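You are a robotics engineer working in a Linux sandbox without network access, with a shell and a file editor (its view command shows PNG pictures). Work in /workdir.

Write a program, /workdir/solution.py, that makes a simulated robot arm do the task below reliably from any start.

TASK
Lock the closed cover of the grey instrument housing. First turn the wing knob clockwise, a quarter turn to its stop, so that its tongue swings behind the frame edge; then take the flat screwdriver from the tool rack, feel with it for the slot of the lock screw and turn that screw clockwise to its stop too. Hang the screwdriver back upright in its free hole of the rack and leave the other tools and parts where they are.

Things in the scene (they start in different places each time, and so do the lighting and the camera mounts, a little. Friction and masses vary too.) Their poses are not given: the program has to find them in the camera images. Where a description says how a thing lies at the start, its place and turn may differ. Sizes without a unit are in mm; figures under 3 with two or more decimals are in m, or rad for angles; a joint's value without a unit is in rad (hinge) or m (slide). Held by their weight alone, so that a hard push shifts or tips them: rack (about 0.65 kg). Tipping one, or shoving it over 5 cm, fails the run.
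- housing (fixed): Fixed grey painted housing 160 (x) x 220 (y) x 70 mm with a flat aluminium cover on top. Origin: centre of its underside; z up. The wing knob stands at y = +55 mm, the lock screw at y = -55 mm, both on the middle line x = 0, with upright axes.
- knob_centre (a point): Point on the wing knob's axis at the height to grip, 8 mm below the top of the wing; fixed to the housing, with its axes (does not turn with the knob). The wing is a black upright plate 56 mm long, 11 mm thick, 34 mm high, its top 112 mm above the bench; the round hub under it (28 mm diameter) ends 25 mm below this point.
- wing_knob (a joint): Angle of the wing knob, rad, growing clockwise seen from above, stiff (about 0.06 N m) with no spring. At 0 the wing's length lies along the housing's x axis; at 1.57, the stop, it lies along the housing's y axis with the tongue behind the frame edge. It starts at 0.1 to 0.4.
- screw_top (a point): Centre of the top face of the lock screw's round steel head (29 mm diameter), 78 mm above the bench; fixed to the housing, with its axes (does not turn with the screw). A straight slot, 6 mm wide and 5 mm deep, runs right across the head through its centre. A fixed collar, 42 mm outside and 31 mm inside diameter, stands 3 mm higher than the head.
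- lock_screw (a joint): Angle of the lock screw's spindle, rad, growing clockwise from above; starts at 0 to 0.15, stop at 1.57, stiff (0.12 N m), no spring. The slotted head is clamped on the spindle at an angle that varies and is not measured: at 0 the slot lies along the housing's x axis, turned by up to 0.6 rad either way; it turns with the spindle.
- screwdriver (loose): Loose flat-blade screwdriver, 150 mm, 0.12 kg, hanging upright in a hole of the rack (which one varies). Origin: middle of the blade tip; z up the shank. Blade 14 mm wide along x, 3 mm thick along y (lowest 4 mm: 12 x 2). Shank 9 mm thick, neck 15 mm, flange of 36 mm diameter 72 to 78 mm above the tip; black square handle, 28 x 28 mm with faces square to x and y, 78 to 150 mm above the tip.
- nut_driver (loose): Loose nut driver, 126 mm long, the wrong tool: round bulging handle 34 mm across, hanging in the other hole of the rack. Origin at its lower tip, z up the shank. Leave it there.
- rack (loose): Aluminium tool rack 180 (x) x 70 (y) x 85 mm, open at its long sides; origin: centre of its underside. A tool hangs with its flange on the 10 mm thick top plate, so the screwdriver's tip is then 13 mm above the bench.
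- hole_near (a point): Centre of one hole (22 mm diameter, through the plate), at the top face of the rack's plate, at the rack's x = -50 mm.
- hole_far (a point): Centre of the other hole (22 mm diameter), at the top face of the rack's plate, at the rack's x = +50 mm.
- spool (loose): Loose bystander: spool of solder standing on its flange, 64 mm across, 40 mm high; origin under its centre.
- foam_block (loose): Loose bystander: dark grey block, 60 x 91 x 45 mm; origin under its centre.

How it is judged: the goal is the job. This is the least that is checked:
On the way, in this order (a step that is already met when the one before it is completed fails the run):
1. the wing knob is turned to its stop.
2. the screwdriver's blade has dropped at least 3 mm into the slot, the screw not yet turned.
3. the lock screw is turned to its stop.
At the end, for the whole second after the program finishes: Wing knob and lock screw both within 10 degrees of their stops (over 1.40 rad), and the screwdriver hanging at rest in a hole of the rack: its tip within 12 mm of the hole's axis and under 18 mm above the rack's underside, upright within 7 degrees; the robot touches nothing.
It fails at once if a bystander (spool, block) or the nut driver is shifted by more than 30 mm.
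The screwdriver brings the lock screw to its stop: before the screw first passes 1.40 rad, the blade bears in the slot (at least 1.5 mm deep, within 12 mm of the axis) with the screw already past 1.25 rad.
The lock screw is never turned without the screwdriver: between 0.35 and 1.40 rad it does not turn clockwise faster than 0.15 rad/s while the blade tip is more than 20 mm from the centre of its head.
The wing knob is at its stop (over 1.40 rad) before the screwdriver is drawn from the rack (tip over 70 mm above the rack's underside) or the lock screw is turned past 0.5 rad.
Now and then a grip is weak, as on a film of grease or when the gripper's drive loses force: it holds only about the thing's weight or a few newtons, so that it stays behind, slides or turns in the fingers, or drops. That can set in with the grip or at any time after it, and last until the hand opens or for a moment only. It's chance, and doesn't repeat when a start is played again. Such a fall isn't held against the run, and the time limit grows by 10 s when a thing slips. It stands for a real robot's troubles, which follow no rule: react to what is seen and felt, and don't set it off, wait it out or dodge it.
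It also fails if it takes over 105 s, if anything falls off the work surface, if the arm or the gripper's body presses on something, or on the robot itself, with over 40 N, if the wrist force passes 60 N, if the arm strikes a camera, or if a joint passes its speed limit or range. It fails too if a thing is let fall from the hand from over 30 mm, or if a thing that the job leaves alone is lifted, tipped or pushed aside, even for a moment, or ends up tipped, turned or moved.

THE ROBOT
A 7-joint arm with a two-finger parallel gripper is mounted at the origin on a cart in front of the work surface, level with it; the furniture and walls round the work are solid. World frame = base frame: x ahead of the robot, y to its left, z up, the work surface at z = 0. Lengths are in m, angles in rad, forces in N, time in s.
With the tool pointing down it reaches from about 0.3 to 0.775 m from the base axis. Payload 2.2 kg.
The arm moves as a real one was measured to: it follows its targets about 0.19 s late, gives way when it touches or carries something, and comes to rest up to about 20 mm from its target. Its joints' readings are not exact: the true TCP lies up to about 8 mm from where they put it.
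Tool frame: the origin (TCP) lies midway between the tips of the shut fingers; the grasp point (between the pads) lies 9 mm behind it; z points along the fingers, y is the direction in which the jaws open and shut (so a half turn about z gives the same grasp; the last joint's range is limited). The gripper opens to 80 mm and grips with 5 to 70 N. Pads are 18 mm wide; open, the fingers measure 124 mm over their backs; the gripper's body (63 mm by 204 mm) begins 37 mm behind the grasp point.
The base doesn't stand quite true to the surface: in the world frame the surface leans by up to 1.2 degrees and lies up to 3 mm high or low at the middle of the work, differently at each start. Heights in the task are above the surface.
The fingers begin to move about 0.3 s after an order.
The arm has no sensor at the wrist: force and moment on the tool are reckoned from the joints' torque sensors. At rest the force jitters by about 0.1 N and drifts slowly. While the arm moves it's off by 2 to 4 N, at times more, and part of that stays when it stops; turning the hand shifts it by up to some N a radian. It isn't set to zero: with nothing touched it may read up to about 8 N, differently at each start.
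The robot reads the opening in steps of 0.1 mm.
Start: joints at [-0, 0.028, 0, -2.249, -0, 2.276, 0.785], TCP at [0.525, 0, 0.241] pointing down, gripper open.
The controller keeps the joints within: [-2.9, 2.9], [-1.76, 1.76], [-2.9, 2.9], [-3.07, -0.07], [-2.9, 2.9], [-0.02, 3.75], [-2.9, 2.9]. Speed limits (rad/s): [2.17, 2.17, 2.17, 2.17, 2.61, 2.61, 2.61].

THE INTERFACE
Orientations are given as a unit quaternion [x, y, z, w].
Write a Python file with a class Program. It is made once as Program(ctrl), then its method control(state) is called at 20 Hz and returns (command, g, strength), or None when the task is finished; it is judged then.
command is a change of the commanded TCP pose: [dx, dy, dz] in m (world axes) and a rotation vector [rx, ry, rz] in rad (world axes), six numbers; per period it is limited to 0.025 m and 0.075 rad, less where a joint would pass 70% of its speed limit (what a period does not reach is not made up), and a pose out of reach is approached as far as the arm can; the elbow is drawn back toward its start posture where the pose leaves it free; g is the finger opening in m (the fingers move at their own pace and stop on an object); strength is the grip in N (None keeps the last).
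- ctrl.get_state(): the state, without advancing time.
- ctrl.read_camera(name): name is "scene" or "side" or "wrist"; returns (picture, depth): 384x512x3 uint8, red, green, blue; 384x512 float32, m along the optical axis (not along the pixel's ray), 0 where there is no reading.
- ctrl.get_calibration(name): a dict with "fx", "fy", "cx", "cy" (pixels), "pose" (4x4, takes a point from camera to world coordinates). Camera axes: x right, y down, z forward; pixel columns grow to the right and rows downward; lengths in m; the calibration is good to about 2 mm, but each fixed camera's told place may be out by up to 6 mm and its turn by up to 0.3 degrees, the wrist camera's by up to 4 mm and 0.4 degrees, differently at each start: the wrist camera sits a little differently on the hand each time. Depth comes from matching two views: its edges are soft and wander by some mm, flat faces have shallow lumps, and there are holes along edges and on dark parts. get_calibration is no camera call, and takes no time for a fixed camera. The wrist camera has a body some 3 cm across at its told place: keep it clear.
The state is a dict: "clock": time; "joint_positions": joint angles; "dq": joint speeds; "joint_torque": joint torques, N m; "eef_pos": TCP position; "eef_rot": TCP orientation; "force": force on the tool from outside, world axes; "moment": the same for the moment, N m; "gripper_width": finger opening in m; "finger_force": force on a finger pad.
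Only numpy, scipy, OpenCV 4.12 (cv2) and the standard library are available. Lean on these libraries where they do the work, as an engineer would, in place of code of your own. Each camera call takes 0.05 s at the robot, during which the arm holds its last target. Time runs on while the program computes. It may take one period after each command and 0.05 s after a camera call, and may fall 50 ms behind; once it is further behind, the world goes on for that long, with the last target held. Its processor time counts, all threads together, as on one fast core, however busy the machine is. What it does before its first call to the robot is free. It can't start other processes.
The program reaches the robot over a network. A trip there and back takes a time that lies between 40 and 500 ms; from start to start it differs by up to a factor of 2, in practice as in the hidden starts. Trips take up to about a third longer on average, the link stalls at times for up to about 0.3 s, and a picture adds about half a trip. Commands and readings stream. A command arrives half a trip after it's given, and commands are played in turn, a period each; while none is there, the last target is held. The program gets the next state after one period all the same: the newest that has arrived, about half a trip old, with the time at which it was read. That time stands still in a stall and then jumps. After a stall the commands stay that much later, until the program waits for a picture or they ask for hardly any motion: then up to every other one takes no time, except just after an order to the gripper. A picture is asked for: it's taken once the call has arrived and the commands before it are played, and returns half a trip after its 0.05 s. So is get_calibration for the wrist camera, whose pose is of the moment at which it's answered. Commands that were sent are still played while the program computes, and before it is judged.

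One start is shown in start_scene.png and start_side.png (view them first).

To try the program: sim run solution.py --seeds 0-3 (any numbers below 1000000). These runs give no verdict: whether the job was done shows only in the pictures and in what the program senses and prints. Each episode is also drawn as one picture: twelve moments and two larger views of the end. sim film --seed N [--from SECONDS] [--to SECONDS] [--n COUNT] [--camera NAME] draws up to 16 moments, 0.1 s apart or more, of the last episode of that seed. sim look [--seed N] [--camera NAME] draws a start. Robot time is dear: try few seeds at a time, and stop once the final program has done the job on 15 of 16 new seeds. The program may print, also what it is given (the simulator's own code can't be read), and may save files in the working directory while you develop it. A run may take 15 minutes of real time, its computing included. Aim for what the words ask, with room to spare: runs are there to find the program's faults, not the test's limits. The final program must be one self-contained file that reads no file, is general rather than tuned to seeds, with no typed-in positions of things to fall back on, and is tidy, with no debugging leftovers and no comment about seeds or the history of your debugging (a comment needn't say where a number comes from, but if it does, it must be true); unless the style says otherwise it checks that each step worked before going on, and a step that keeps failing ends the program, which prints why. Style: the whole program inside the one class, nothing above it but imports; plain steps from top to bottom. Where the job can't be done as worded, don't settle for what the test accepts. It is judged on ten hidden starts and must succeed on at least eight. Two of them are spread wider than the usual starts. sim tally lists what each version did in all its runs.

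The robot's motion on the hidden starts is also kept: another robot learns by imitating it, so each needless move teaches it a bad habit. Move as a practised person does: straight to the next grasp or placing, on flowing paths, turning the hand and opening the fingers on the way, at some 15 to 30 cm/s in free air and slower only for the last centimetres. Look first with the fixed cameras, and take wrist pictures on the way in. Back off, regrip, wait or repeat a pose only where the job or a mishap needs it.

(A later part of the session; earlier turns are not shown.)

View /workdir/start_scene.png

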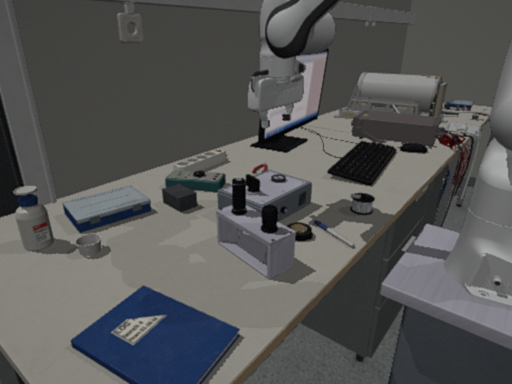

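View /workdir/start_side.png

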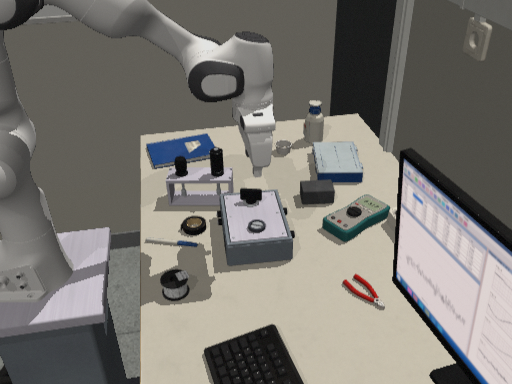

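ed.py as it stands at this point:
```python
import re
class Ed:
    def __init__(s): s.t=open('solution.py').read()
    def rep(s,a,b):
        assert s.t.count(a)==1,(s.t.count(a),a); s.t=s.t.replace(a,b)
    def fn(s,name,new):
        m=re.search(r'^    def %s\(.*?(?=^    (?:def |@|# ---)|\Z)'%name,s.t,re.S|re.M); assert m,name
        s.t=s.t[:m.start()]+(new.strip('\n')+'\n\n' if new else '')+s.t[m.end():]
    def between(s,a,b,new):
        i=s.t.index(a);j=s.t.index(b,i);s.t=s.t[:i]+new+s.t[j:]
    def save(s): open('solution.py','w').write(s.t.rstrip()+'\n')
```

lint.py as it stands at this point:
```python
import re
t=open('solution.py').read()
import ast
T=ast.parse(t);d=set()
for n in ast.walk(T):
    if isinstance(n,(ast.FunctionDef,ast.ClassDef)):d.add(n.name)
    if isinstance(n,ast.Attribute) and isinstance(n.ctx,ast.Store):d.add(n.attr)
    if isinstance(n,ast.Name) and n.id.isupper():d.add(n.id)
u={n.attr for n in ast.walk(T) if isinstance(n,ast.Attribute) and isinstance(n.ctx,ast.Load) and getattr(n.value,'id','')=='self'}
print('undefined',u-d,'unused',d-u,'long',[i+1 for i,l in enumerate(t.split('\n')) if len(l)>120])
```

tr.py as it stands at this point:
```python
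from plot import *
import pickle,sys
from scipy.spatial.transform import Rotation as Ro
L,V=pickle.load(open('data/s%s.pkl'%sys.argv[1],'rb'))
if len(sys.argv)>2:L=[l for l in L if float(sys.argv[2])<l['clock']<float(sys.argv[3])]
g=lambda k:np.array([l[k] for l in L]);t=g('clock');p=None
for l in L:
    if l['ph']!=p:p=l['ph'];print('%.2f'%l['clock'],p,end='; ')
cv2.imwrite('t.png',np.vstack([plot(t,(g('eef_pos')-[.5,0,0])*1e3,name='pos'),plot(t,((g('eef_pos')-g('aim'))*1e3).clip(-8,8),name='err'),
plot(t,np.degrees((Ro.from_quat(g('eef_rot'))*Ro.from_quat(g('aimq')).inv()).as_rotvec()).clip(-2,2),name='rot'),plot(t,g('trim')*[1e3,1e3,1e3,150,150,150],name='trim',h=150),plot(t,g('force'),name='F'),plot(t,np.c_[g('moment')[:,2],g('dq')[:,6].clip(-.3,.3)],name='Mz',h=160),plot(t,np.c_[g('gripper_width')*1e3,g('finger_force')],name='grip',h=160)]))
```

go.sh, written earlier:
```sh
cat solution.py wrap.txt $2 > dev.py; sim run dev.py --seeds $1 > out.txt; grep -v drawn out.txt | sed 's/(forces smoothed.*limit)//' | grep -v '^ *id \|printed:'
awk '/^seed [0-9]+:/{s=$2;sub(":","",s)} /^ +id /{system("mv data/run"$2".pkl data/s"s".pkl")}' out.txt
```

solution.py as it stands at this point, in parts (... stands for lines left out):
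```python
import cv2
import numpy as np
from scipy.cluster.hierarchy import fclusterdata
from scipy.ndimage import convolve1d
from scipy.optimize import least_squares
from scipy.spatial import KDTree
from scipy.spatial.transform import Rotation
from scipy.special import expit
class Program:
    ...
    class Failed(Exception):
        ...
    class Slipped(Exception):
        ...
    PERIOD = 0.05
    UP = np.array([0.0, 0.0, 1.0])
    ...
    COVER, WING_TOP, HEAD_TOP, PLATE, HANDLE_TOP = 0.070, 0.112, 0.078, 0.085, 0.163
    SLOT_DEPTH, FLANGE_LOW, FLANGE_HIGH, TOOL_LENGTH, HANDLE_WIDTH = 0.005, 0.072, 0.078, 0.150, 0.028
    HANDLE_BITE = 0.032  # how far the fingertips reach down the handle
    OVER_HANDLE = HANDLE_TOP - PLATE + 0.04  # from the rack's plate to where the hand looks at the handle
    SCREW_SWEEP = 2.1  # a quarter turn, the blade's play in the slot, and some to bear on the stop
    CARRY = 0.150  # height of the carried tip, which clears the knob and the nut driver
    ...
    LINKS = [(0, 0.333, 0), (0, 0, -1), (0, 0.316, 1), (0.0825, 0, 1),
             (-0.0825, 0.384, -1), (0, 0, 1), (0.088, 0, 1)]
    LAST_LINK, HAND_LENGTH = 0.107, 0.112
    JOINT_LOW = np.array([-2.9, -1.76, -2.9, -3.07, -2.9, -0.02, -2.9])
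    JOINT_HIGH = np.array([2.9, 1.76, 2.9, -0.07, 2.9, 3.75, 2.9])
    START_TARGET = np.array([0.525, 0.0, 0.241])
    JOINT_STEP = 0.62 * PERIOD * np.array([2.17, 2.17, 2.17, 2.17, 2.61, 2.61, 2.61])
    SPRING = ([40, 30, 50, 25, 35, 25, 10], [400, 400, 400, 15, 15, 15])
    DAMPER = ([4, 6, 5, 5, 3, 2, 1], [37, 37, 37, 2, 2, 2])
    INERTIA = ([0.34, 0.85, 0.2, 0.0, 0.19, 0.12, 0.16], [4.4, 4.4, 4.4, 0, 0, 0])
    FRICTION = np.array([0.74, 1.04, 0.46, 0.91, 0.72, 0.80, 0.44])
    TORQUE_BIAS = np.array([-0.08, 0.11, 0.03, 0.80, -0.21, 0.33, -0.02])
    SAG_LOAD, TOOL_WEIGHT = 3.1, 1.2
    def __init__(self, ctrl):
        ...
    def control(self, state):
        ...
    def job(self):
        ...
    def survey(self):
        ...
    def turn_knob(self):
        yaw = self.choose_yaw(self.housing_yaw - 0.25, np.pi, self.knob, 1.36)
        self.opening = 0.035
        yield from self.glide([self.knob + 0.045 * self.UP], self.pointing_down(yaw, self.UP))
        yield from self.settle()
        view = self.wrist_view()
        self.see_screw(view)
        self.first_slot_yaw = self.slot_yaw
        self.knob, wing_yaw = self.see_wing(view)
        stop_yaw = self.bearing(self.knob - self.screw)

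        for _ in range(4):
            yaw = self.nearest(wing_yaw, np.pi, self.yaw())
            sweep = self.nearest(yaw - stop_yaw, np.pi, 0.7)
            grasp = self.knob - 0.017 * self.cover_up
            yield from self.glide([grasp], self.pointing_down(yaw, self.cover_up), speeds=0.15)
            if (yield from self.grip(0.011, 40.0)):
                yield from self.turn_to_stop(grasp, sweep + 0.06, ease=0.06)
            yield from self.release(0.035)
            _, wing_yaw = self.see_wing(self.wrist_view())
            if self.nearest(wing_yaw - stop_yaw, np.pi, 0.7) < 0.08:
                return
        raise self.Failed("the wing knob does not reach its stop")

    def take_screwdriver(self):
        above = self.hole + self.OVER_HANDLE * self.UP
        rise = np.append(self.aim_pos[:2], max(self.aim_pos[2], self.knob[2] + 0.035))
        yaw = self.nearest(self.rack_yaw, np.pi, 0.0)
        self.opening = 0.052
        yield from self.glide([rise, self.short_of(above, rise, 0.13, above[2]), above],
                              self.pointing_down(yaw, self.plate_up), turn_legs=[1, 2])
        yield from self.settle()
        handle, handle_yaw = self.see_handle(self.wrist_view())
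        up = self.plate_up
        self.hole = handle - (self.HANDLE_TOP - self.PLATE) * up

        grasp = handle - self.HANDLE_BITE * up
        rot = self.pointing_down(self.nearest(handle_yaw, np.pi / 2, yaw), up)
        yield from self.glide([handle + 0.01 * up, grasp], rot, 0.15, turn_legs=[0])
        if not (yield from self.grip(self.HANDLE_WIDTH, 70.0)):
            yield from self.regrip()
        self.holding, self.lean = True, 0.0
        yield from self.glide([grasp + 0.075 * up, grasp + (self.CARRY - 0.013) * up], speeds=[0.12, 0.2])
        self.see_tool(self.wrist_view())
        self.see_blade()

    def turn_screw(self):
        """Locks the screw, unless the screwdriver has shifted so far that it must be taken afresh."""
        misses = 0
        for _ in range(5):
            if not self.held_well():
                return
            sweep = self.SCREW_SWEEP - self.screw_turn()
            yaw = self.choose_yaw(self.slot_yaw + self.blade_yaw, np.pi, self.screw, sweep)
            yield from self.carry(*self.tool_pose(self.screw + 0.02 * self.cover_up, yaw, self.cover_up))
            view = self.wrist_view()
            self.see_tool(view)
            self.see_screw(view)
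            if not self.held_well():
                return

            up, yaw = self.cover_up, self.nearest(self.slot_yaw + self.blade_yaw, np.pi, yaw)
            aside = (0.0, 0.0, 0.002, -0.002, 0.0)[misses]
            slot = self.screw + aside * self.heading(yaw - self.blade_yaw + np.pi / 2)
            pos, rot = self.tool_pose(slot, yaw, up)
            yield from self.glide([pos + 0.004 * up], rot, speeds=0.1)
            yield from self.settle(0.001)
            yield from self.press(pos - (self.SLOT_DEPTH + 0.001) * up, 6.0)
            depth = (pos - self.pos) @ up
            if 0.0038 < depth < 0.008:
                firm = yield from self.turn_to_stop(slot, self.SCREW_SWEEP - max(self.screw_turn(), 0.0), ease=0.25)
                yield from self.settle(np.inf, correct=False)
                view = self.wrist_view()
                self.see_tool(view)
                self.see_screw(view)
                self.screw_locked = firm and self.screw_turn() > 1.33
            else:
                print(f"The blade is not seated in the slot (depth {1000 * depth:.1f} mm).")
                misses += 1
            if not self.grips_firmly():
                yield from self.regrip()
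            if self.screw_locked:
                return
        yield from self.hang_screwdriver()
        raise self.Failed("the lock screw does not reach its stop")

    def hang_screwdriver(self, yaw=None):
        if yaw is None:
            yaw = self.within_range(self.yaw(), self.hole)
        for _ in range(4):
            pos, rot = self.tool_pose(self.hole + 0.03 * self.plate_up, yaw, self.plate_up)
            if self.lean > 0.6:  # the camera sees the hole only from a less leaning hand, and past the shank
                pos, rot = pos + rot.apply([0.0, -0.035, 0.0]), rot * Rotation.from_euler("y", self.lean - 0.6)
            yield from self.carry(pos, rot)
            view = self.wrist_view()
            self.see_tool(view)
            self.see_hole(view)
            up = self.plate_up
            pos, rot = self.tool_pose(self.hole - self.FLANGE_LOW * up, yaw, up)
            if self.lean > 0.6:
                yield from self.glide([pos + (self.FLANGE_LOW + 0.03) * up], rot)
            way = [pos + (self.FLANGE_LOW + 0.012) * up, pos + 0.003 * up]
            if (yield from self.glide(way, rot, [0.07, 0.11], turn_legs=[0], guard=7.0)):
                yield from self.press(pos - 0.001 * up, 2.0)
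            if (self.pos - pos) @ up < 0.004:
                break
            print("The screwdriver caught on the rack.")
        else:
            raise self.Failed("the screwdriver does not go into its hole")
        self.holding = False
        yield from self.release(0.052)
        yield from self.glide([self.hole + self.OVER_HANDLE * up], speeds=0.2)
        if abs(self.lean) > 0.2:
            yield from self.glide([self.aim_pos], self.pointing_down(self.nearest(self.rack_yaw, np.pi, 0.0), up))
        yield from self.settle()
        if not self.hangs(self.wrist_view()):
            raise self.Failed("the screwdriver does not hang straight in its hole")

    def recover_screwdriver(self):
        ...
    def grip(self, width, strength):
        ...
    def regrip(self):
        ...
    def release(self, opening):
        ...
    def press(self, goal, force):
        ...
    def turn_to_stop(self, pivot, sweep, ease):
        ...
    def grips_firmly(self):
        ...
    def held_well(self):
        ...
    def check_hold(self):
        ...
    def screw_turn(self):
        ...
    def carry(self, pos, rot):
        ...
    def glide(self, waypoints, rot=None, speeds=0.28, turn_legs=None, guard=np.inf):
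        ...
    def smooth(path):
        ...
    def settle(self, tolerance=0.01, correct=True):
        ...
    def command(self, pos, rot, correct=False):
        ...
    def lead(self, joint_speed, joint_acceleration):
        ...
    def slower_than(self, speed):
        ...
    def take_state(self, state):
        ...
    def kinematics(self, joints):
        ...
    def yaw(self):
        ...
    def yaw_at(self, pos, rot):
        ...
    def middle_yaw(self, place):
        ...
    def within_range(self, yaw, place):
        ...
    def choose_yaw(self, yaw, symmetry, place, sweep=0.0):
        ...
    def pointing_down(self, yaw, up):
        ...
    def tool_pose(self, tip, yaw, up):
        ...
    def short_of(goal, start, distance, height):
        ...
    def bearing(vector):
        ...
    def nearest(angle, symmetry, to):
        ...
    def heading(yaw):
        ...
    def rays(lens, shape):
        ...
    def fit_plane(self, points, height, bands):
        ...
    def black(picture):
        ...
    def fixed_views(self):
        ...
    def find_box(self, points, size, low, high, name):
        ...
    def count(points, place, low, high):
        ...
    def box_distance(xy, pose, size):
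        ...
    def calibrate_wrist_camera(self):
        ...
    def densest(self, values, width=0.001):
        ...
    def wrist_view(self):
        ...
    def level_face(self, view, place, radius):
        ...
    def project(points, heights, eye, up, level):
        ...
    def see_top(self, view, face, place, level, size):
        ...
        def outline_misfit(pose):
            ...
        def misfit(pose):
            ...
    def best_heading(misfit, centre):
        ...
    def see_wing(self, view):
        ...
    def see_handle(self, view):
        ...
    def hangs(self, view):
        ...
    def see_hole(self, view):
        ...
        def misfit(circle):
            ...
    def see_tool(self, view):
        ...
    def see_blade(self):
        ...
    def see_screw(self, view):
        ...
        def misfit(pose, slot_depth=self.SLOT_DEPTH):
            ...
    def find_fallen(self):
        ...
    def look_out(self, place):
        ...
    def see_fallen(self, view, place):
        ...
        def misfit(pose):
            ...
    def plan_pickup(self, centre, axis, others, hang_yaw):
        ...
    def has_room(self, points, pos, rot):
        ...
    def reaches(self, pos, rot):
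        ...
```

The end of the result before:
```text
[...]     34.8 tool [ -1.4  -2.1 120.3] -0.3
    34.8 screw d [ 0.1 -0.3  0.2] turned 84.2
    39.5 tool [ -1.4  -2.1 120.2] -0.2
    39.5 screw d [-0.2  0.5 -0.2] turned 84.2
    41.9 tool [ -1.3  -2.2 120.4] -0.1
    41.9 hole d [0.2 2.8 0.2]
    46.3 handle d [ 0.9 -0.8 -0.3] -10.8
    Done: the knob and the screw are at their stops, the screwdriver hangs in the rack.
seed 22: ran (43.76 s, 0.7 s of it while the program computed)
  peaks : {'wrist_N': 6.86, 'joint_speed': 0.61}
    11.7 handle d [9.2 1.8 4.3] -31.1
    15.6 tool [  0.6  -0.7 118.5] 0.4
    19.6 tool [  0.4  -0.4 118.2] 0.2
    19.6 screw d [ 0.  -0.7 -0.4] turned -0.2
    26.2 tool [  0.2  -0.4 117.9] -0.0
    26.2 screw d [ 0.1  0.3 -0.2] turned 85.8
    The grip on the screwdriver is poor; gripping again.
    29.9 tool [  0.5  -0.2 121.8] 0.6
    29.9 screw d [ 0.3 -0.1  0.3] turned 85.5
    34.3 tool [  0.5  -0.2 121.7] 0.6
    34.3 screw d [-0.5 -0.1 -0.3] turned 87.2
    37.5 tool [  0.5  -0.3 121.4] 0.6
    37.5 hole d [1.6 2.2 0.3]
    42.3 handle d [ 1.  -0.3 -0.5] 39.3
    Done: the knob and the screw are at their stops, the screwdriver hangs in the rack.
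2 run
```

```bash
cd /workdir; cat > e10.py <<'E'
from ed import Ed
e=Ed()
e.rep("self.nearest(handle_yaw, np.pi / 2, yaw)","self.choose_yaw(handle_yaw, np.pi / 2, handle)")
e.rep("        yaw = self.nearest(self.rack_yaw, np.pi, 0.0)\n","        yaw = self.within_range(self.rack_yaw, above)\n")
e.rep("self.pointing_down(self.nearest(self.rack_yaw, np.pi, 0.0), up)","self.pointing_down(self.within_range(self.rack_yaw, pos), up)")
e.rep('''            if self.nearest(wing_yaw - stop_yaw, np.pi, 0.7) < 0.08:
''','''            short = self.nearest(wing_yaw - stop_yaw, np.pi, 0.7)
            if short < 0.08:
                print(f"The wing knob is seen {np.degrees(abs(short)):.1f} degrees from its stop.")
''')
e.rep('''self.screw_turn() > 1.33
''','''self.screw_turn() > 1.33
                print(f"The lock screw is seen turned by {np.degrees(self.screw_turn()):.0f} degrees.")
''')
e.save()
E
python3 e10.py; python3 lint.py; cat > z.txt <<'E'
    def job(s):
        a=[s.ctrl.read_camera(n)[0] for n in('scene','side')]
        yield from super().job()
        np.save('/workdir/data/ba%d.npy'%s._id,a+[s.ctrl.read_camera(n)[0] for n in('scene','side')])
E
bash go.sh 23-26 z.txt | grep -v 'screw d\|wing d\|tool \['; python3 tr.py 23; python3 - <<'E'
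import numpy as np,glob,cv2,pickle
r=[]
for f in glob.glob('/workdir/data/ba*'):
    a=np.load(f);r.append(np.hstack([cv2.resize(k,None,fx=1.8,fy=1.8) for k in (a[2][140:320,110:370,::-1],(cv2.absdiff(a[0],a[2])*3.).clip(0,255).astype('u1')[140:320,110:370],a[3][120:300,130:390,::-1],(cv2.absdiff(a[1],a[3])*3.).clip(0,255).astype('u1')[120:300,130:390])]))
cv2.imwrite('/workdir/a.png',np.vstack(r))
print([round(max(abs(l['joint_positions'][6]) for l in pickle.load(open('/workdir/data/s%d.pkl'%s,'rb'))[0]),2) for s in range(4,27)])
E
sed -n 1,440p solution.py
```

View /workdir/a.png

View /workdir/t.png

```text
undefined set() unused {'__init__', 'misfit', 'outline_misfit', 'Program', 'control'} long []
seed 23: ran (34.67 s, 0.64 s of it while the program computed)
  peaks : {'wrist_N': 6.9, 'joint_speed': 0.64}
    7.6 turn True 72.9 seat 0
    The wing knob is seen 0.3 degrees from its stop.
    11.7 handle d [13.8  3.4  4.9] -10.7
    24.9 turn True 108.2 seat [0.6 0.3 5.4]
    The lock screw is seen turned by 84 degrees.
    28.4 hole d [1.6 1.  1.1]
    32.9 handle d [ 0.7 -1.1 -0.5] 36.3
    Done: the knob and the screw are at their stops, the screwdriver hangs in the rack.
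seed 24: ran (35.73 s, 0.62 s of it while the program computed)
  peaks : {'wrist_N': 5.68, 'joint_speed': 0.38}
    8.3 turn True 78.2 seat 0
    The wing knob is seen 0.1 degrees from its stop.
    11.9 handle d [8.5 1.4 7.5] -5.9
    25.0 turn True 118.3 seat [0.3 0.1 4.7]
    The lock screw is seen turned by 88 degrees.
    29.0 hole d [ 1.  -0.6  0. ]
    33.8 handle d [-0.6  0.  -0.1] 26.3
    Done: the knob and the screw are at their stops, the screwdriver hangs in the rack.
seed 25: ran (36.34 s, 0.62 s of it while the program computed)
  peaks : {'wrist_N': 6.32, 'joint_speed': 0.37}
    8.2 turn True 71.6 seat 0
    The wing knob is seen 0.2 degrees from its stop.
    12.7 handle d [12.5 -3.4  6.2] 24.0
    25.7 turn True 112.3 seat [0.3 0.3 6.3]
    The lock screw is seen turned by 86 degrees.
    29.6 hole d [ 3.4 -2.6  1.3]
    34.4 handle d [-1.  -0.8 -1.3] 11.2
    Done: the knob and the screw are at their stops, the screwdriver hangs in the rack.
seed 26: ran (46.14 s, 0.6 s of it while the program computed)
  peaks : {'wrist_N': 6.2, 'joint_speed': 0.59}
    8.0 turn True 69.7 seat 0
    The wing knob is seen 0.7 degrees from its stop.
    11.7 handle d [12.9 -5.6  1.7] -11.2
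    The screwdriver slipped out of the fingers.
    15.4 handle d [0.8 1.  0. ] -9.7
    16.8 handle d [0.9 0.4 0.1] -11.3
    The blade is not seated in the slot (depth 8.7 mm).
    The grip on the screwdriver is poor; gripping again.
    35.9 turn True 110.9 seat [ 0.2 -0.2  5.6]
    The lock screw is seen turned by 87 degrees.
    39.6 hole d [0.4 2.2 0.8]
    44.3 handle d [-0.4 -1.1 -0.9] -25.3
    Done: the knob and the screw are at their stops, the screwdriver hangs in the rack.
4 run
0.00 job/turn_knob/glide; 2.73 job/turn_knob/settle; 3.25 job/turn_knob/glide; 4.32 job/turn_knob/grip; 5.08 job/turn_knob/turn_to_stop/turn_to_stop; 7.62 job/turn_knob/release; 8.89 job/take_screwdriver/glide; 11.19 job/take_screwdriver/settle; 11.66 job/take_screwdriver/glide; 12.76 job/take_screwdriver/grip; 13.66 job/take_screwdriver/glide; 15.59 job/turn_screw/carry/glide; 18.49 job/turn_screw/carry/settle; 18.95 job/turn_screw/glide; 19.75 job/turn_screw/settle; 20.60 job/turn_screw/press; 21.45 job/turn_screw/press/settle; 21.54 job/turn_screw/turn_to_stop/turn_to_stop; 24.85 job/turn_screw/settle; 25.37 job/hang_screwdriver/carry/glide; 27.92 job/hang_screwdriver/carry/settle; 28.44 job/hang_screwdriver/glide; 30.03 job/hang_screwdriver/press; 30.69 job/hang_screwdriver/press/settle; 30.79 job/hang_screwdriver/release; 31.44 job/hang_screwdriver/glide; 32.44 job/hang_screwdriver/settle; 32.91 ; [np.float64(1.86), np.float64(2.66), np.float64(2.46), np.float64(2.4), np.float64(2.35), np.float64(2.42), np.float64(2.57), np.float64(2.63), np.float64(2.69), np.float64(2.68), np.float64(2.04), np.float64(2.68), np.float64(2.64), np.float64(2.45), np.float64(2.49), np.float64(1.65), np.float64(2.5), np.float64(2.15), np.float64(2.21), np.float64(2.48), np.float64(2.57), np.float64(2.59), np.float64(2.27)]
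import cv2
import numpy as np
from scipy.cluster.hierarchy import fclusterdata
from scipy.ndimage import convolve1d
from scipy.optimize import least_squares
from scipy.spatial import KDTree
from scipy.spatial.transform import Rotation
from scipy.special import expit


class Program:
    """Locks the housing: wing knob, screwdriver, lock screw, screwdriver back."""

    class Failed(Exception):
        """A step did not work; the text says why."""

    class Slipped(Exception):
        """The screwdriver has left the fingers."""

    PERIOD = 0.05
    UP = np.array([0.0, 0.0, 1.0])

    # Heights above the bench and sizes from the task, in m.
    COVER, WING_TOP, HEAD_TOP, PLATE, HANDLE_TOP = 0.070, 0.112, 0.078, 0.085, 0.163
    SLOT_DEPTH, FLANGE_LOW, FLANGE_HIGH, TOOL_LENGTH, HANDLE_WIDTH = 0.005, 0.072, 0.078, 0.150, 0.028
    HANDLE_BITE = 0.032  # how far the fingertips reach down the handle
    OVER_HANDLE = HANDLE_TOP - PLATE + 0.04  # from the rack's plate to where the hand looks at the handle
    SCREW_SWEEP = 2.1  # a quarter turn, the blade's play in the slot, and some to bear on the stop
    CARRY = 0.150  # height of the carried tip, which clears the knob and the nut driver

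    # The arm: link geometry (a, d, twist in quarter turns), and a model of its measured motion.
    # Spring, damper and inertia each have a part at the joints and a part at the wrist flange.
    LINKS = [(0, 0.333, 0), (0, 0, -1), (0, 0.316, 1), (0.0825, 0, 1),
             (-0.0825, 0.384, -1), (0, 0, 1), (0.088, 0, 1)]
    LAST_LINK, HAND_LENGTH = 0.107, 0.112
    JOINT_LOW = np.array([-2.9, -1.76, -2.9, -3.07, -2.9, -0.02, -2.9])
    JOINT_HIGH = np.array([2.9, 1.76, 2.9, -0.07, 2.9, 3.75, 2.9])
    START_TARGET = np.array([0.525, 0.0, 0.241])
    JOINT_STEP = 0.62 * PERIOD * np.array([2.17, 2.17, 2.17, 2.17, 2.61, 2.61, 2.61])
    SPRING = ([40, 30, 50, 25, 35, 25, 10], [400, 400, 400, 15, 15, 15])
    DAMPER = ([4, 6, 5, 5, 3, 2, 1], [37, 37, 37, 2, 2, 2])
    INERTIA = ([0.34, 0.85, 0.2, 0.0, 0.19, 0.12, 0.16], [4.4, 4.4, 4.4, 0, 0, 0])
    FRICTION = np.array([0.74, 1.04, 0.46, 0.91, 0.72, 0.80, 0.44])
    TORQUE_BIAS = np.array([-0.08, 0.11, 0.03, 0.80, -0.21, 0.33, -0.02])
    SAG_LOAD, TOOL_WEIGHT = 3.1, 1.2

    def __init__(self, ctrl):
        self.ctrl = ctrl
        self.take_state(ctrl.get_state())
        self.aim_pos, self.aim_rot, self.aim_speed = self.pos, self.rot, np.zeros(6)
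        self.sliding = np.zeros(7)
        self.trim = np.zeros(6)
        self.holding, self.push = False, 0.0
        self.sent_pos, self.sent_rot = self.START_TARGET, self.pointing_down(0.0, self.UP)
        self.last_clock = self.state["clock"]
        self.opening, self.strength = 0.08, 40.0
        self.screw_locked = False
        self.steps = self.job()

    def control(self, state):
        self.take_state(state)
        try:
            return next(self.steps), self.opening, self.strength
        except StopIteration:
            return None
        except self.Failed as reason:
            print(f"Stopped: {reason}")
            return None

    # ------------------------------------------------------------------ the job

    def job(self):
        self.survey()
        yield from self.turn_knob()
        lost = False
        for _ in range(5):
            try:
                if lost:
                    yield from self.recover_screwdriver()
                    lost = False
                if not self.screw_locked:
                    yield from self.take_screwdriver()
                    yield from self.turn_screw()
                    yield from self.hang_screwdriver()
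                if self.screw_locked:
                    print("Done: the knob and the screw are at their stops, the screwdriver hangs in the rack.")
                    return
            except self.Slipped:
                print("The screwdriver slipped out of the fingers.")
                lost = True
        raise self.Failed("the screwdriver keeps slipping")

    def survey(self):
        """Finds the housing and the rack roughly, and calibrates the wrist camera."""
        points, _ = self.fixed_views()
        self.first_points = points.copy()
        self.calibrate_wrist_camera()

        centre, self.housing_yaw = self.find_box(points, (0.160, 0.220), 0.058, 0.118, "housing")
        offset = 0.055 * self.heading(self.housing_yaw + np.pi / 2)
        if self.count(points, centre - offset, 0.09, 0.12) > self.count(points, centre + offset, 0.09, 0.12):
            offset, self.housing_yaw = -offset, self.housing_yaw + np.pi
        self.knob = centre + offset + self.WING_TOP * self.UP
        self.screw = centre - offset + self.HEAD_TOP * self.UP
        self.cover_up = self.UP

        local = Rotation.from_euler("z", -self.housing_yaw).apply(points - centre)
        points[(np.abs(local[:, :2]) < (0.095, 0.125)).all(axis=1), 2] = 0.0
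        centre, self.rack_yaw = self.find_box(points, (0.180, 0.070), 0.070, 0.175, "rack")
        offset = 0.050 * self.heading(self.rack_yaw)
        if self.count(points, centre - offset, 0.143, 0.175) > self.count(points, centre + offset, 0.143, 0.175):
            offset = -offset
        self.hole = centre + offset + self.PLATE * self.UP
        self.plate_up = self.UP

    def turn_knob(self):
        yaw = self.choose_yaw(self.housing_yaw - 0.25, np.pi, self.knob, 1.36)
        self.opening = 0.035
        yield from self.glide([self.knob + 0.045 * self.UP], self.pointing_down(yaw, self.UP))
        yield from self.settle()
        view = self.wrist_view()
        self.see_screw(view)
        self.first_slot_yaw = self.slot_yaw
        self.knob, wing_yaw = self.see_wing(view)
        stop_yaw = self.bearing(self.knob - self.screw)

        for _ in range(4):
            yaw = self.nearest(wing_yaw, np.pi, self.yaw())
            sweep = self.nearest(yaw - stop_yaw, np.pi, 0.7)
            grasp = self.knob - 0.017 * self.cover_up
            yield from self.glide([grasp], self.pointing_down(yaw, self.cover_up), speeds=0.15)
            if (yield from self.grip(0.011, 40.0)):
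                yield from self.turn_to_stop(grasp, sweep + 0.06, ease=0.06)
            yield from self.release(0.035)
            _, wing_yaw = self.see_wing(self.wrist_view())
            short = self.nearest(wing_yaw - stop_yaw, np.pi, 0.7)
            if short < 0.08:
                print(f"The wing knob is seen {np.degrees(abs(short)):.1f} degrees from its stop.")
                return
        raise self.Failed("the wing knob does not reach its stop")

    def take_screwdriver(self):
        above = self.hole + self.OVER_HANDLE * self.UP
        rise = np.append(self.aim_pos[:2], max(self.aim_pos[2], self.knob[2] + 0.035))
        yaw = self.within_range(self.rack_yaw, above)
        self.opening = 0.052
        yield from self.glide([rise, self.short_of(above, rise, 0.13, above[2]), above],
                              self.pointing_down(yaw, self.plate_up), turn_legs=[1, 2])
        yield from self.settle()
        handle, handle_yaw = self.see_handle(self.wrist_view())
        up = self.plate_up
        self.hole = handle - (self.HANDLE_TOP - self.PLATE) * up

        grasp = handle - self.HANDLE_BITE * up
        rot = self.pointing_down(self.choose_yaw(handle_yaw, np.pi / 2, handle), up)
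        yield from self.glide([handle + 0.01 * up, grasp], rot, 0.15, turn_legs=[0])
        if not (yield from self.grip(self.HANDLE_WIDTH, 70.0)):
            yield from self.regrip()
        self.holding, self.lean = True, 0.0
        yield from self.glide([grasp + 0.075 * up, grasp + (self.CARRY - 0.013) * up], speeds=[0.12, 0.2])
        self.see_tool(self.wrist_view())
        self.see_blade()

    def turn_screw(self):
        """Locks the screw, unless the screwdriver has shifted so far that it must be taken afresh."""
        misses = 0
        for _ in range(5):
            if not self.held_well():
                return
            sweep = self.SCREW_SWEEP - self.screw_turn()
            yaw = self.choose_yaw(self.slot_yaw + self.blade_yaw, np.pi, self.screw, sweep)
            yield from self.carry(*self.tool_pose(self.screw + 0.02 * self.cover_up, yaw, self.cover_up))
            view = self.wrist_view()
            self.see_tool(view)
            self.see_screw(view)
            if not self.held_well():
                return

            up, yaw = self.cover_up, self.nearest(self.slot_yaw + self.blade_yaw, np.pi, yaw)
            aside = (0.0, 0.0, 0.002, -0.002, 0.0)[misses]
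            slot = self.screw + aside * self.heading(yaw - self.blade_yaw + np.pi / 2)
            pos, rot = self.tool_pose(slot, yaw, up)
            yield from self.glide([pos + 0.004 * up], rot, speeds=0.1)
            yield from self.settle(0.001)
            yield from self.press(pos - (self.SLOT_DEPTH + 0.001) * up, 6.0)
            depth = (pos - self.pos) @ up
            if 0.0038 < depth < 0.008:
                firm = yield from self.turn_to_stop(slot, self.SCREW_SWEEP - max(self.screw_turn(), 0.0), ease=0.25)
                yield from self.settle(np.inf, correct=False)
                view = self.wrist_view()
                self.see_tool(view)
                self.see_screw(view)
                self.screw_locked = firm and self.screw_turn() > 1.33
                print(f"The lock screw is seen turned by {np.degrees(self.screw_turn()):.0f} degrees.")
            else:
                print(f"The blade is not seated in the slot (depth {1000 * depth:.1f} mm).")
                misses += 1
            if not self.grips_firmly():
                yield from self.regrip()
            if self.screw_locked:
                return
        yield from self.hang_screwdriver()
        raise self.Failed("the lock screw does not reach its stop")

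    def hang_screwdriver(self, yaw=None):
        if yaw is None:
            yaw = self.within_range(self.yaw(), self.hole)
        for _ in range(4):
            pos, rot = self.tool_pose(self.hole + 0.03 * self.plate_up, yaw, self.plate_up)
            if self.lean > 0.6:  # the camera sees the hole only from a less leaning hand, and past the shank
                pos, rot = pos + rot.apply([0.0, -0.035, 0.0]), rot * Rotation.from_euler("y", self.lean - 0.6)
            yield from self.carry(pos, rot)
            view = self.wrist_view()
            self.see_tool(view)
            self.see_hole(view)
            up = self.plate_up
            pos, rot = self.tool_pose(self.hole - self.FLANGE_LOW * up, yaw, up)
            if self.lean > 0.6:
                yield from self.glide([pos + (self.FLANGE_LOW + 0.03) * up], rot)
            way = [pos + (self.FLANGE_LOW + 0.012) * up, pos + 0.003 * up]
            if (yield from self.glide(way, rot, [0.07, 0.11], turn_legs=[0], guard=7.0)):
                yield from self.press(pos - 0.001 * up, 2.0)
            if (self.pos - pos) @ up < 0.004:
                break
            print("The screwdriver caught on the rack.")
        else:
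            raise self.Failed("the screwdriver does not go into its hole")
        self.holding = False
        yield from self.release(0.052)
        yield from self.glide([self.hole + self.OVER_HANDLE * up], speeds=0.2)
        if abs(self.lean) > 0.2:
            yield from self.glide([self.aim_pos], self.pointing_down(self.within_range(self.rack_yaw, pos), up))
        yield from self.settle()
        if not self.hangs(self.wrist_view()):
            raise self.Failed("the screwdriver does not hang straight in its hole")

    def recover_screwdriver(self):
        """Sees to it that a screwdriver that left the fingers hangs in the rack again."""
        self.opening = 0.044
        rise = np.append(self.aim_pos[:2], max(self.aim_pos[2], self.hole[2] + self.OVER_HANDLE))
        yield from self.glide([rise], self.pointing_down(self.yaw(), self.UP))
        yield from self.settle()
        if np.linalg.norm((rise - self.hole)[:2]) < 0.06 and self.hangs(self.wrist_view()):
            return

        place = self.find_fallen()
        rot = self.pointing_down(self.within_range(self.yaw(), place), self.UP)
        yield from self.glide([self.look_out(place)], rot)
        yield from self.settle()
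        hang_yaw = self.nearest(self.rack_yaw + np.pi / 2, np.pi, self.bearing(-self.hole))
        grasp, rot = self.plan_pickup(*self.see_fallen(self.wrist_view(), place), hang_yaw)
        yaw = self.yaw_at(grasp, rot)
        yield from self.glide([np.append(grasp[:2], 0.22)], self.pointing_down(yaw, self.UP))
        way = [np.append(grasp[:2], 0.18), grasp + 0.03 * self.UP, grasp]
        yield from self.glide(way, rot, [0.28, 0.2, 0.06], turn_legs=[0])
        if not (yield from self.grip(self.HANDLE_WIDTH, 70.0)):
            yield from self.regrip()
        self.holding = True
        way = [np.append(grasp[:2], 0.21), np.append(grasp[:2], 0.28)]
        yield from self.glide(way, self.pointing_down(yaw, self.UP), 0.2, turn_legs=[1])
        self.see_tool(self.wrist_view())
        yield from self.glide([self.short_of(self.hole, grasp, 0.06, 0.28)],
                              self.pointing_down(self.within_range(hang_yaw, self.hole), self.UP))
        yield from self.hang_screwdriver(hang_yaw)

    # --------------------------------------------------------- moves with feeling

    def grip(self, width, strength):
        """Shuts the fingers while the hand comes to rest. True if they hold a thing of that width firmly."""
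        start = self.state["gripper_width"]
        self.opening, self.strength = 0.0, strength
        for _ in range(32):
            yield self.command(self.aim_pos, self.aim_rot, correct=self.state["gripper_width"] > start - 0.002)
            if self.grips_firmly() and abs(self.state["gripper_width"] - width) < 0.002:
                return True
        return False

    def regrip(self):
        """Renews a poor grip on the handle while something else bears the screwdriver's weight."""
        print("The grip on the screwdriver is poor; gripping again.")
        self.aim_pos = self.pos
        for _ in range(2):
            if self.state["gripper_width"] < self.HANDLE_WIDTH - 0.006:
                break
            yield from self.release(0.038)
            if (yield from self.grip(self.HANDLE_WIDTH, 70.0)):
                return
        yield from self.release(0.044)
        self.holding = False
        raise self.Slipped

    def release(self, opening):
        """Opens the fingers and waits until they are clear of what they held."""
        clear = min(self.state["gripper_width"] + 0.016, opening - 0.002)
        self.opening, self.push = opening, 0.0
        for _ in range(40):
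            yield self.command(self.aim_pos, self.aim_rot)
            if self.state["gripper_width"] > clear:
                return
        raise self.Failed("the fingers do not open")

    def press(self, goal, force):
        """Lowers the hand slowly to where the tool should touch, and bears down there with a force."""
        for pos in np.linspace(self.aim_pos, goal, 2 + int(np.linalg.norm(goal - self.aim_pos) / 0.0013))[1:]:
            yield self.command(pos, self.aim_rot)
        for share in np.minimum(np.arange(1, 10) / 5, 1.0):
            self.push = share * force
            yield self.command(goal, self.aim_rot)
        yield from self.settle(np.inf, correct=False)
        self.sliding = np.zeros(7)

    def turn_to_stop(self, pivot, sweep, ease):
        """Turns clockwise about pivot until the springy arm bears on the stop, then eases off.

        True if the grip stayed firm all the way.
        """
        pos, rot, firm = self.aim_pos, self.aim_rot, True
        steady = np.linspace(0.0, sweep, int(sweep / (1.0 * self.PERIOD)) + 2)
        for angle in self.smooth(np.concatenate([steady, np.full(11, sweep), [sweep - ease]])):
            turn = Rotation.from_rotvec(-angle * self.cover_up)
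            yield self.command(pivot + turn.apply(pos - pivot), turn * rot)
            firm = firm and self.grips_firmly()
        return firm

    def grips_firmly(self):
        return self.state["finger_force"] > 0.5 * self.strength

    def held_well(self):
        """Whether the screwdriver sits deep and straight enough in the fingers to drive the screw."""
        return self.tip[2] < self.TOOL_LENGTH - 0.014 and abs(self.lean) < 0.15

    def check_hold(self):
        if self.holding and self.state["gripper_width"] < self.HANDLE_WIDTH - 0.006:
            self.holding = False
            raise self.Slipped

    def screw_turn(self):
        """How far the slot was last seen to have turned clockwise since the start."""
        return self.nearest(self.first_slot_yaw - self.slot_yaw, np.pi, 0.7)

    # ---------------------------------------------------------------- free moves

    def carry(self, pos, rot):
        """Brings the hand to a pose, with the screwdriver passing over whatever stands between."""
        start = self.aim_pos
        if np.linalg.norm((pos - start)[:2]) < 0.04:
            yield from self.glide([np.append(start[:2], pos[2])], speeds=0.12)
            yield from self.glide([pos], rot, 0.12)
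        else:
            height = self.hole[2] - self.PLATE + self.CARRY + np.linalg.norm(self.tip)
            rise = np.append(start[:2], max(start[2], height - 0.01))
            yield from self.glide([rise, self.short_of(pos, start, 0.03, height), pos], rot, turn_legs=[1, 2])
        yield from self.settle()

    def glide(self, waypoints, rot=None, speeds=0.28, turn_legs=None, guard=np.inf):
        """Moves along the waypoints with rounded corners, turning to rot on the given legs (or all).

        False if an upward force of more than guard stopped it.
        """
        start_rot, rot = self.aim_rot, self.aim_rot if rot is None else rot
        spin = (self.yaw_at(waypoints[-1], rot) - self.yaw_at(self.aim_pos, start_rot)) * self.UP
        tilt = (Rotation.from_rotvec(-spin) * rot * start_rot.inv()).as_rotvec()
        corners = np.array([self.aim_pos, *waypoints])
        times = np.linalg.norm(np.diff(corners, axis=0), axis=1) / speeds + 0.001
        shares = times * (1.0 if turn_legs is None else np.isin(np.arange(len(times)), turn_legs))
        shares /= shares.sum()
        times = np.cumsum([0.0, *np.maximum(times, shares * np.linalg.norm([spin / 1.2, tilt / 0.7]))])
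        corners = np.c_[corners, np.cumsum([0.0, *shares])]
        ticks = self.PERIOD * np.arange(np.ceil(times[-1] / self.PERIOD) + 1)
        path = np.array([np.interp(ticks, times, column) for column in corners.T]).T
        rest = self.state["force"][2]
        for *pos, share in self.smooth(path):
            rot = Rotation.from_rotvec(share * spin) * Rotation.from_rotvec(share * tilt) * start_rot
            self.push = max(0.0, self.push - 2.0)
            yield self.command(np.array(pos), rot)
            if self.state["force"][2] - rest > guard:
                self.aim_pos, self.aim_speed = self.pos, np.zeros(6)
                return False
        return True

    @staticmethod
    def smooth(path):
        """The same path with a gentle start, rounded corners and a gentle end."""
        padded = path[np.clip(np.arange(-5, len(path) + 6), 0, len(path) - 1)]
        return convolve1d(padded, np.hanning(15) / 7.0, axis=0, mode="nearest")

    def settle(self, tolerance=0.01, correct=True):
        """Waits, for a short while at most, until the hand (or the tool's tip) rests where it should."""
        point, calm = self.tip if self.holding else np.zeros(3), 0
        for _ in range(30):
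            yield self.command(self.aim_pos, self.aim_rot, correct)
            calm = calm + (self.state["clock"] > self.last_clock) if self.slower_than(0.006) else 0
            error = self.pos + self.rot.apply(point) - self.aim_pos - self.aim_rot.apply(point)
            if calm >= 2 and np.linalg.norm(error) < tolerance:
                return

    def command(self, pos, rot, correct=False):
        """One period's command toward a pose, leading it by what lag, friction and sag take away.

        With correct, the error that remains as the hand comes to rest is also worked off.
        """
        self.check_hold()
        inverse = np.linalg.pinv(self.jacobian)
        move = np.append(pos - self.aim_pos, (rot * self.aim_rot.inv()).as_rotvec())
        speed = (move / self.PERIOD + self.aim_speed) / 2
        acceleration = np.clip((move / self.PERIOD - self.aim_speed) / self.PERIOD, -4.0, 4.0)
        due_pos, due_rot = self.aim_pos, self.aim_rot
        self.aim_pos, self.aim_rot, self.aim_speed = pos, rot, move / self.PERIOD
        self.trim *= np.exp(-np.linalg.norm(move[:3]) / 0.15)
        if correct and self.state["clock"] > self.last_clock and self.slower_than(0.008):
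            error = np.append(pos - self.pos, (rot * self.rot.inv()).as_rotvec())
            limit = np.repeat([0.004, 0.02], 3)
            nudge = 1.5 * self.PERIOD * np.clip(error, -limit, limit)
            self.trim += nudge
            move += 2.0 * nudge
        self.last_clock = self.state["clock"]
        elbow_drift = -0.03 * self.state["joint_positions"][2] * (np.eye(7) - inverse @ self.jacobian)[2]
        change = np.clip((inverse @ move + elbow_drift) / 0.0005, -0.6, 0.6)
        self.sliding = np.clip(self.sliding + change, -1.0, 1.0)

        lead = self.lead(inverse @ speed, inverse @ acceleration) + self.trim
        shift = due_pos + lead[:3] - self.sent_pos
        turn = (Rotation.from_rotvec(lead[3:]) * due_rot * self.sent_rot.inv()).as_rotvec()
        shift /= max(1.0, np.linalg.norm(shift) / 0.02)
        turn /= max(1.0, np.linalg.norm(turn) / 0.068)
        excess = max(1.0, np.max(np.abs(inverse @ np.append(shift, turn)) / self.JOINT_STEP))
        shift, turn = shift / excess, turn / excess
        self.sent_pos = self.sent_pos + shift
        self.sent_rot = Rotation.from_rotvec(turn) * self.sent_rot
        return np.append(shift, turn)

    def lead(self, joint_speed, joint_acceleration):
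        """How far the target has to lie ahead of the hand."""
        flange = self.jacobian.copy()
        flange[:3] += np.cross(flange[3:].T, self.rot.apply([0.0, 0.0, -self.HAND_LENGTH])).T
        spring, damper, inertia = (np.diag(joints) + flange.T @ np.diag(hand) @ flange
                                   for joints, hand in (self.SPRING, self.DAMPER, self.INERTIA))
        load = self.SAG_LOAD + self.holding * self.TOOL_WEIGHT - self.push
        torque = (damper @ joint_speed + inertia @ joint_acceleration + 0.95 * self.FRICTION * self.sliding
                  - self.TORQUE_BIAS + load * flange[2])
```

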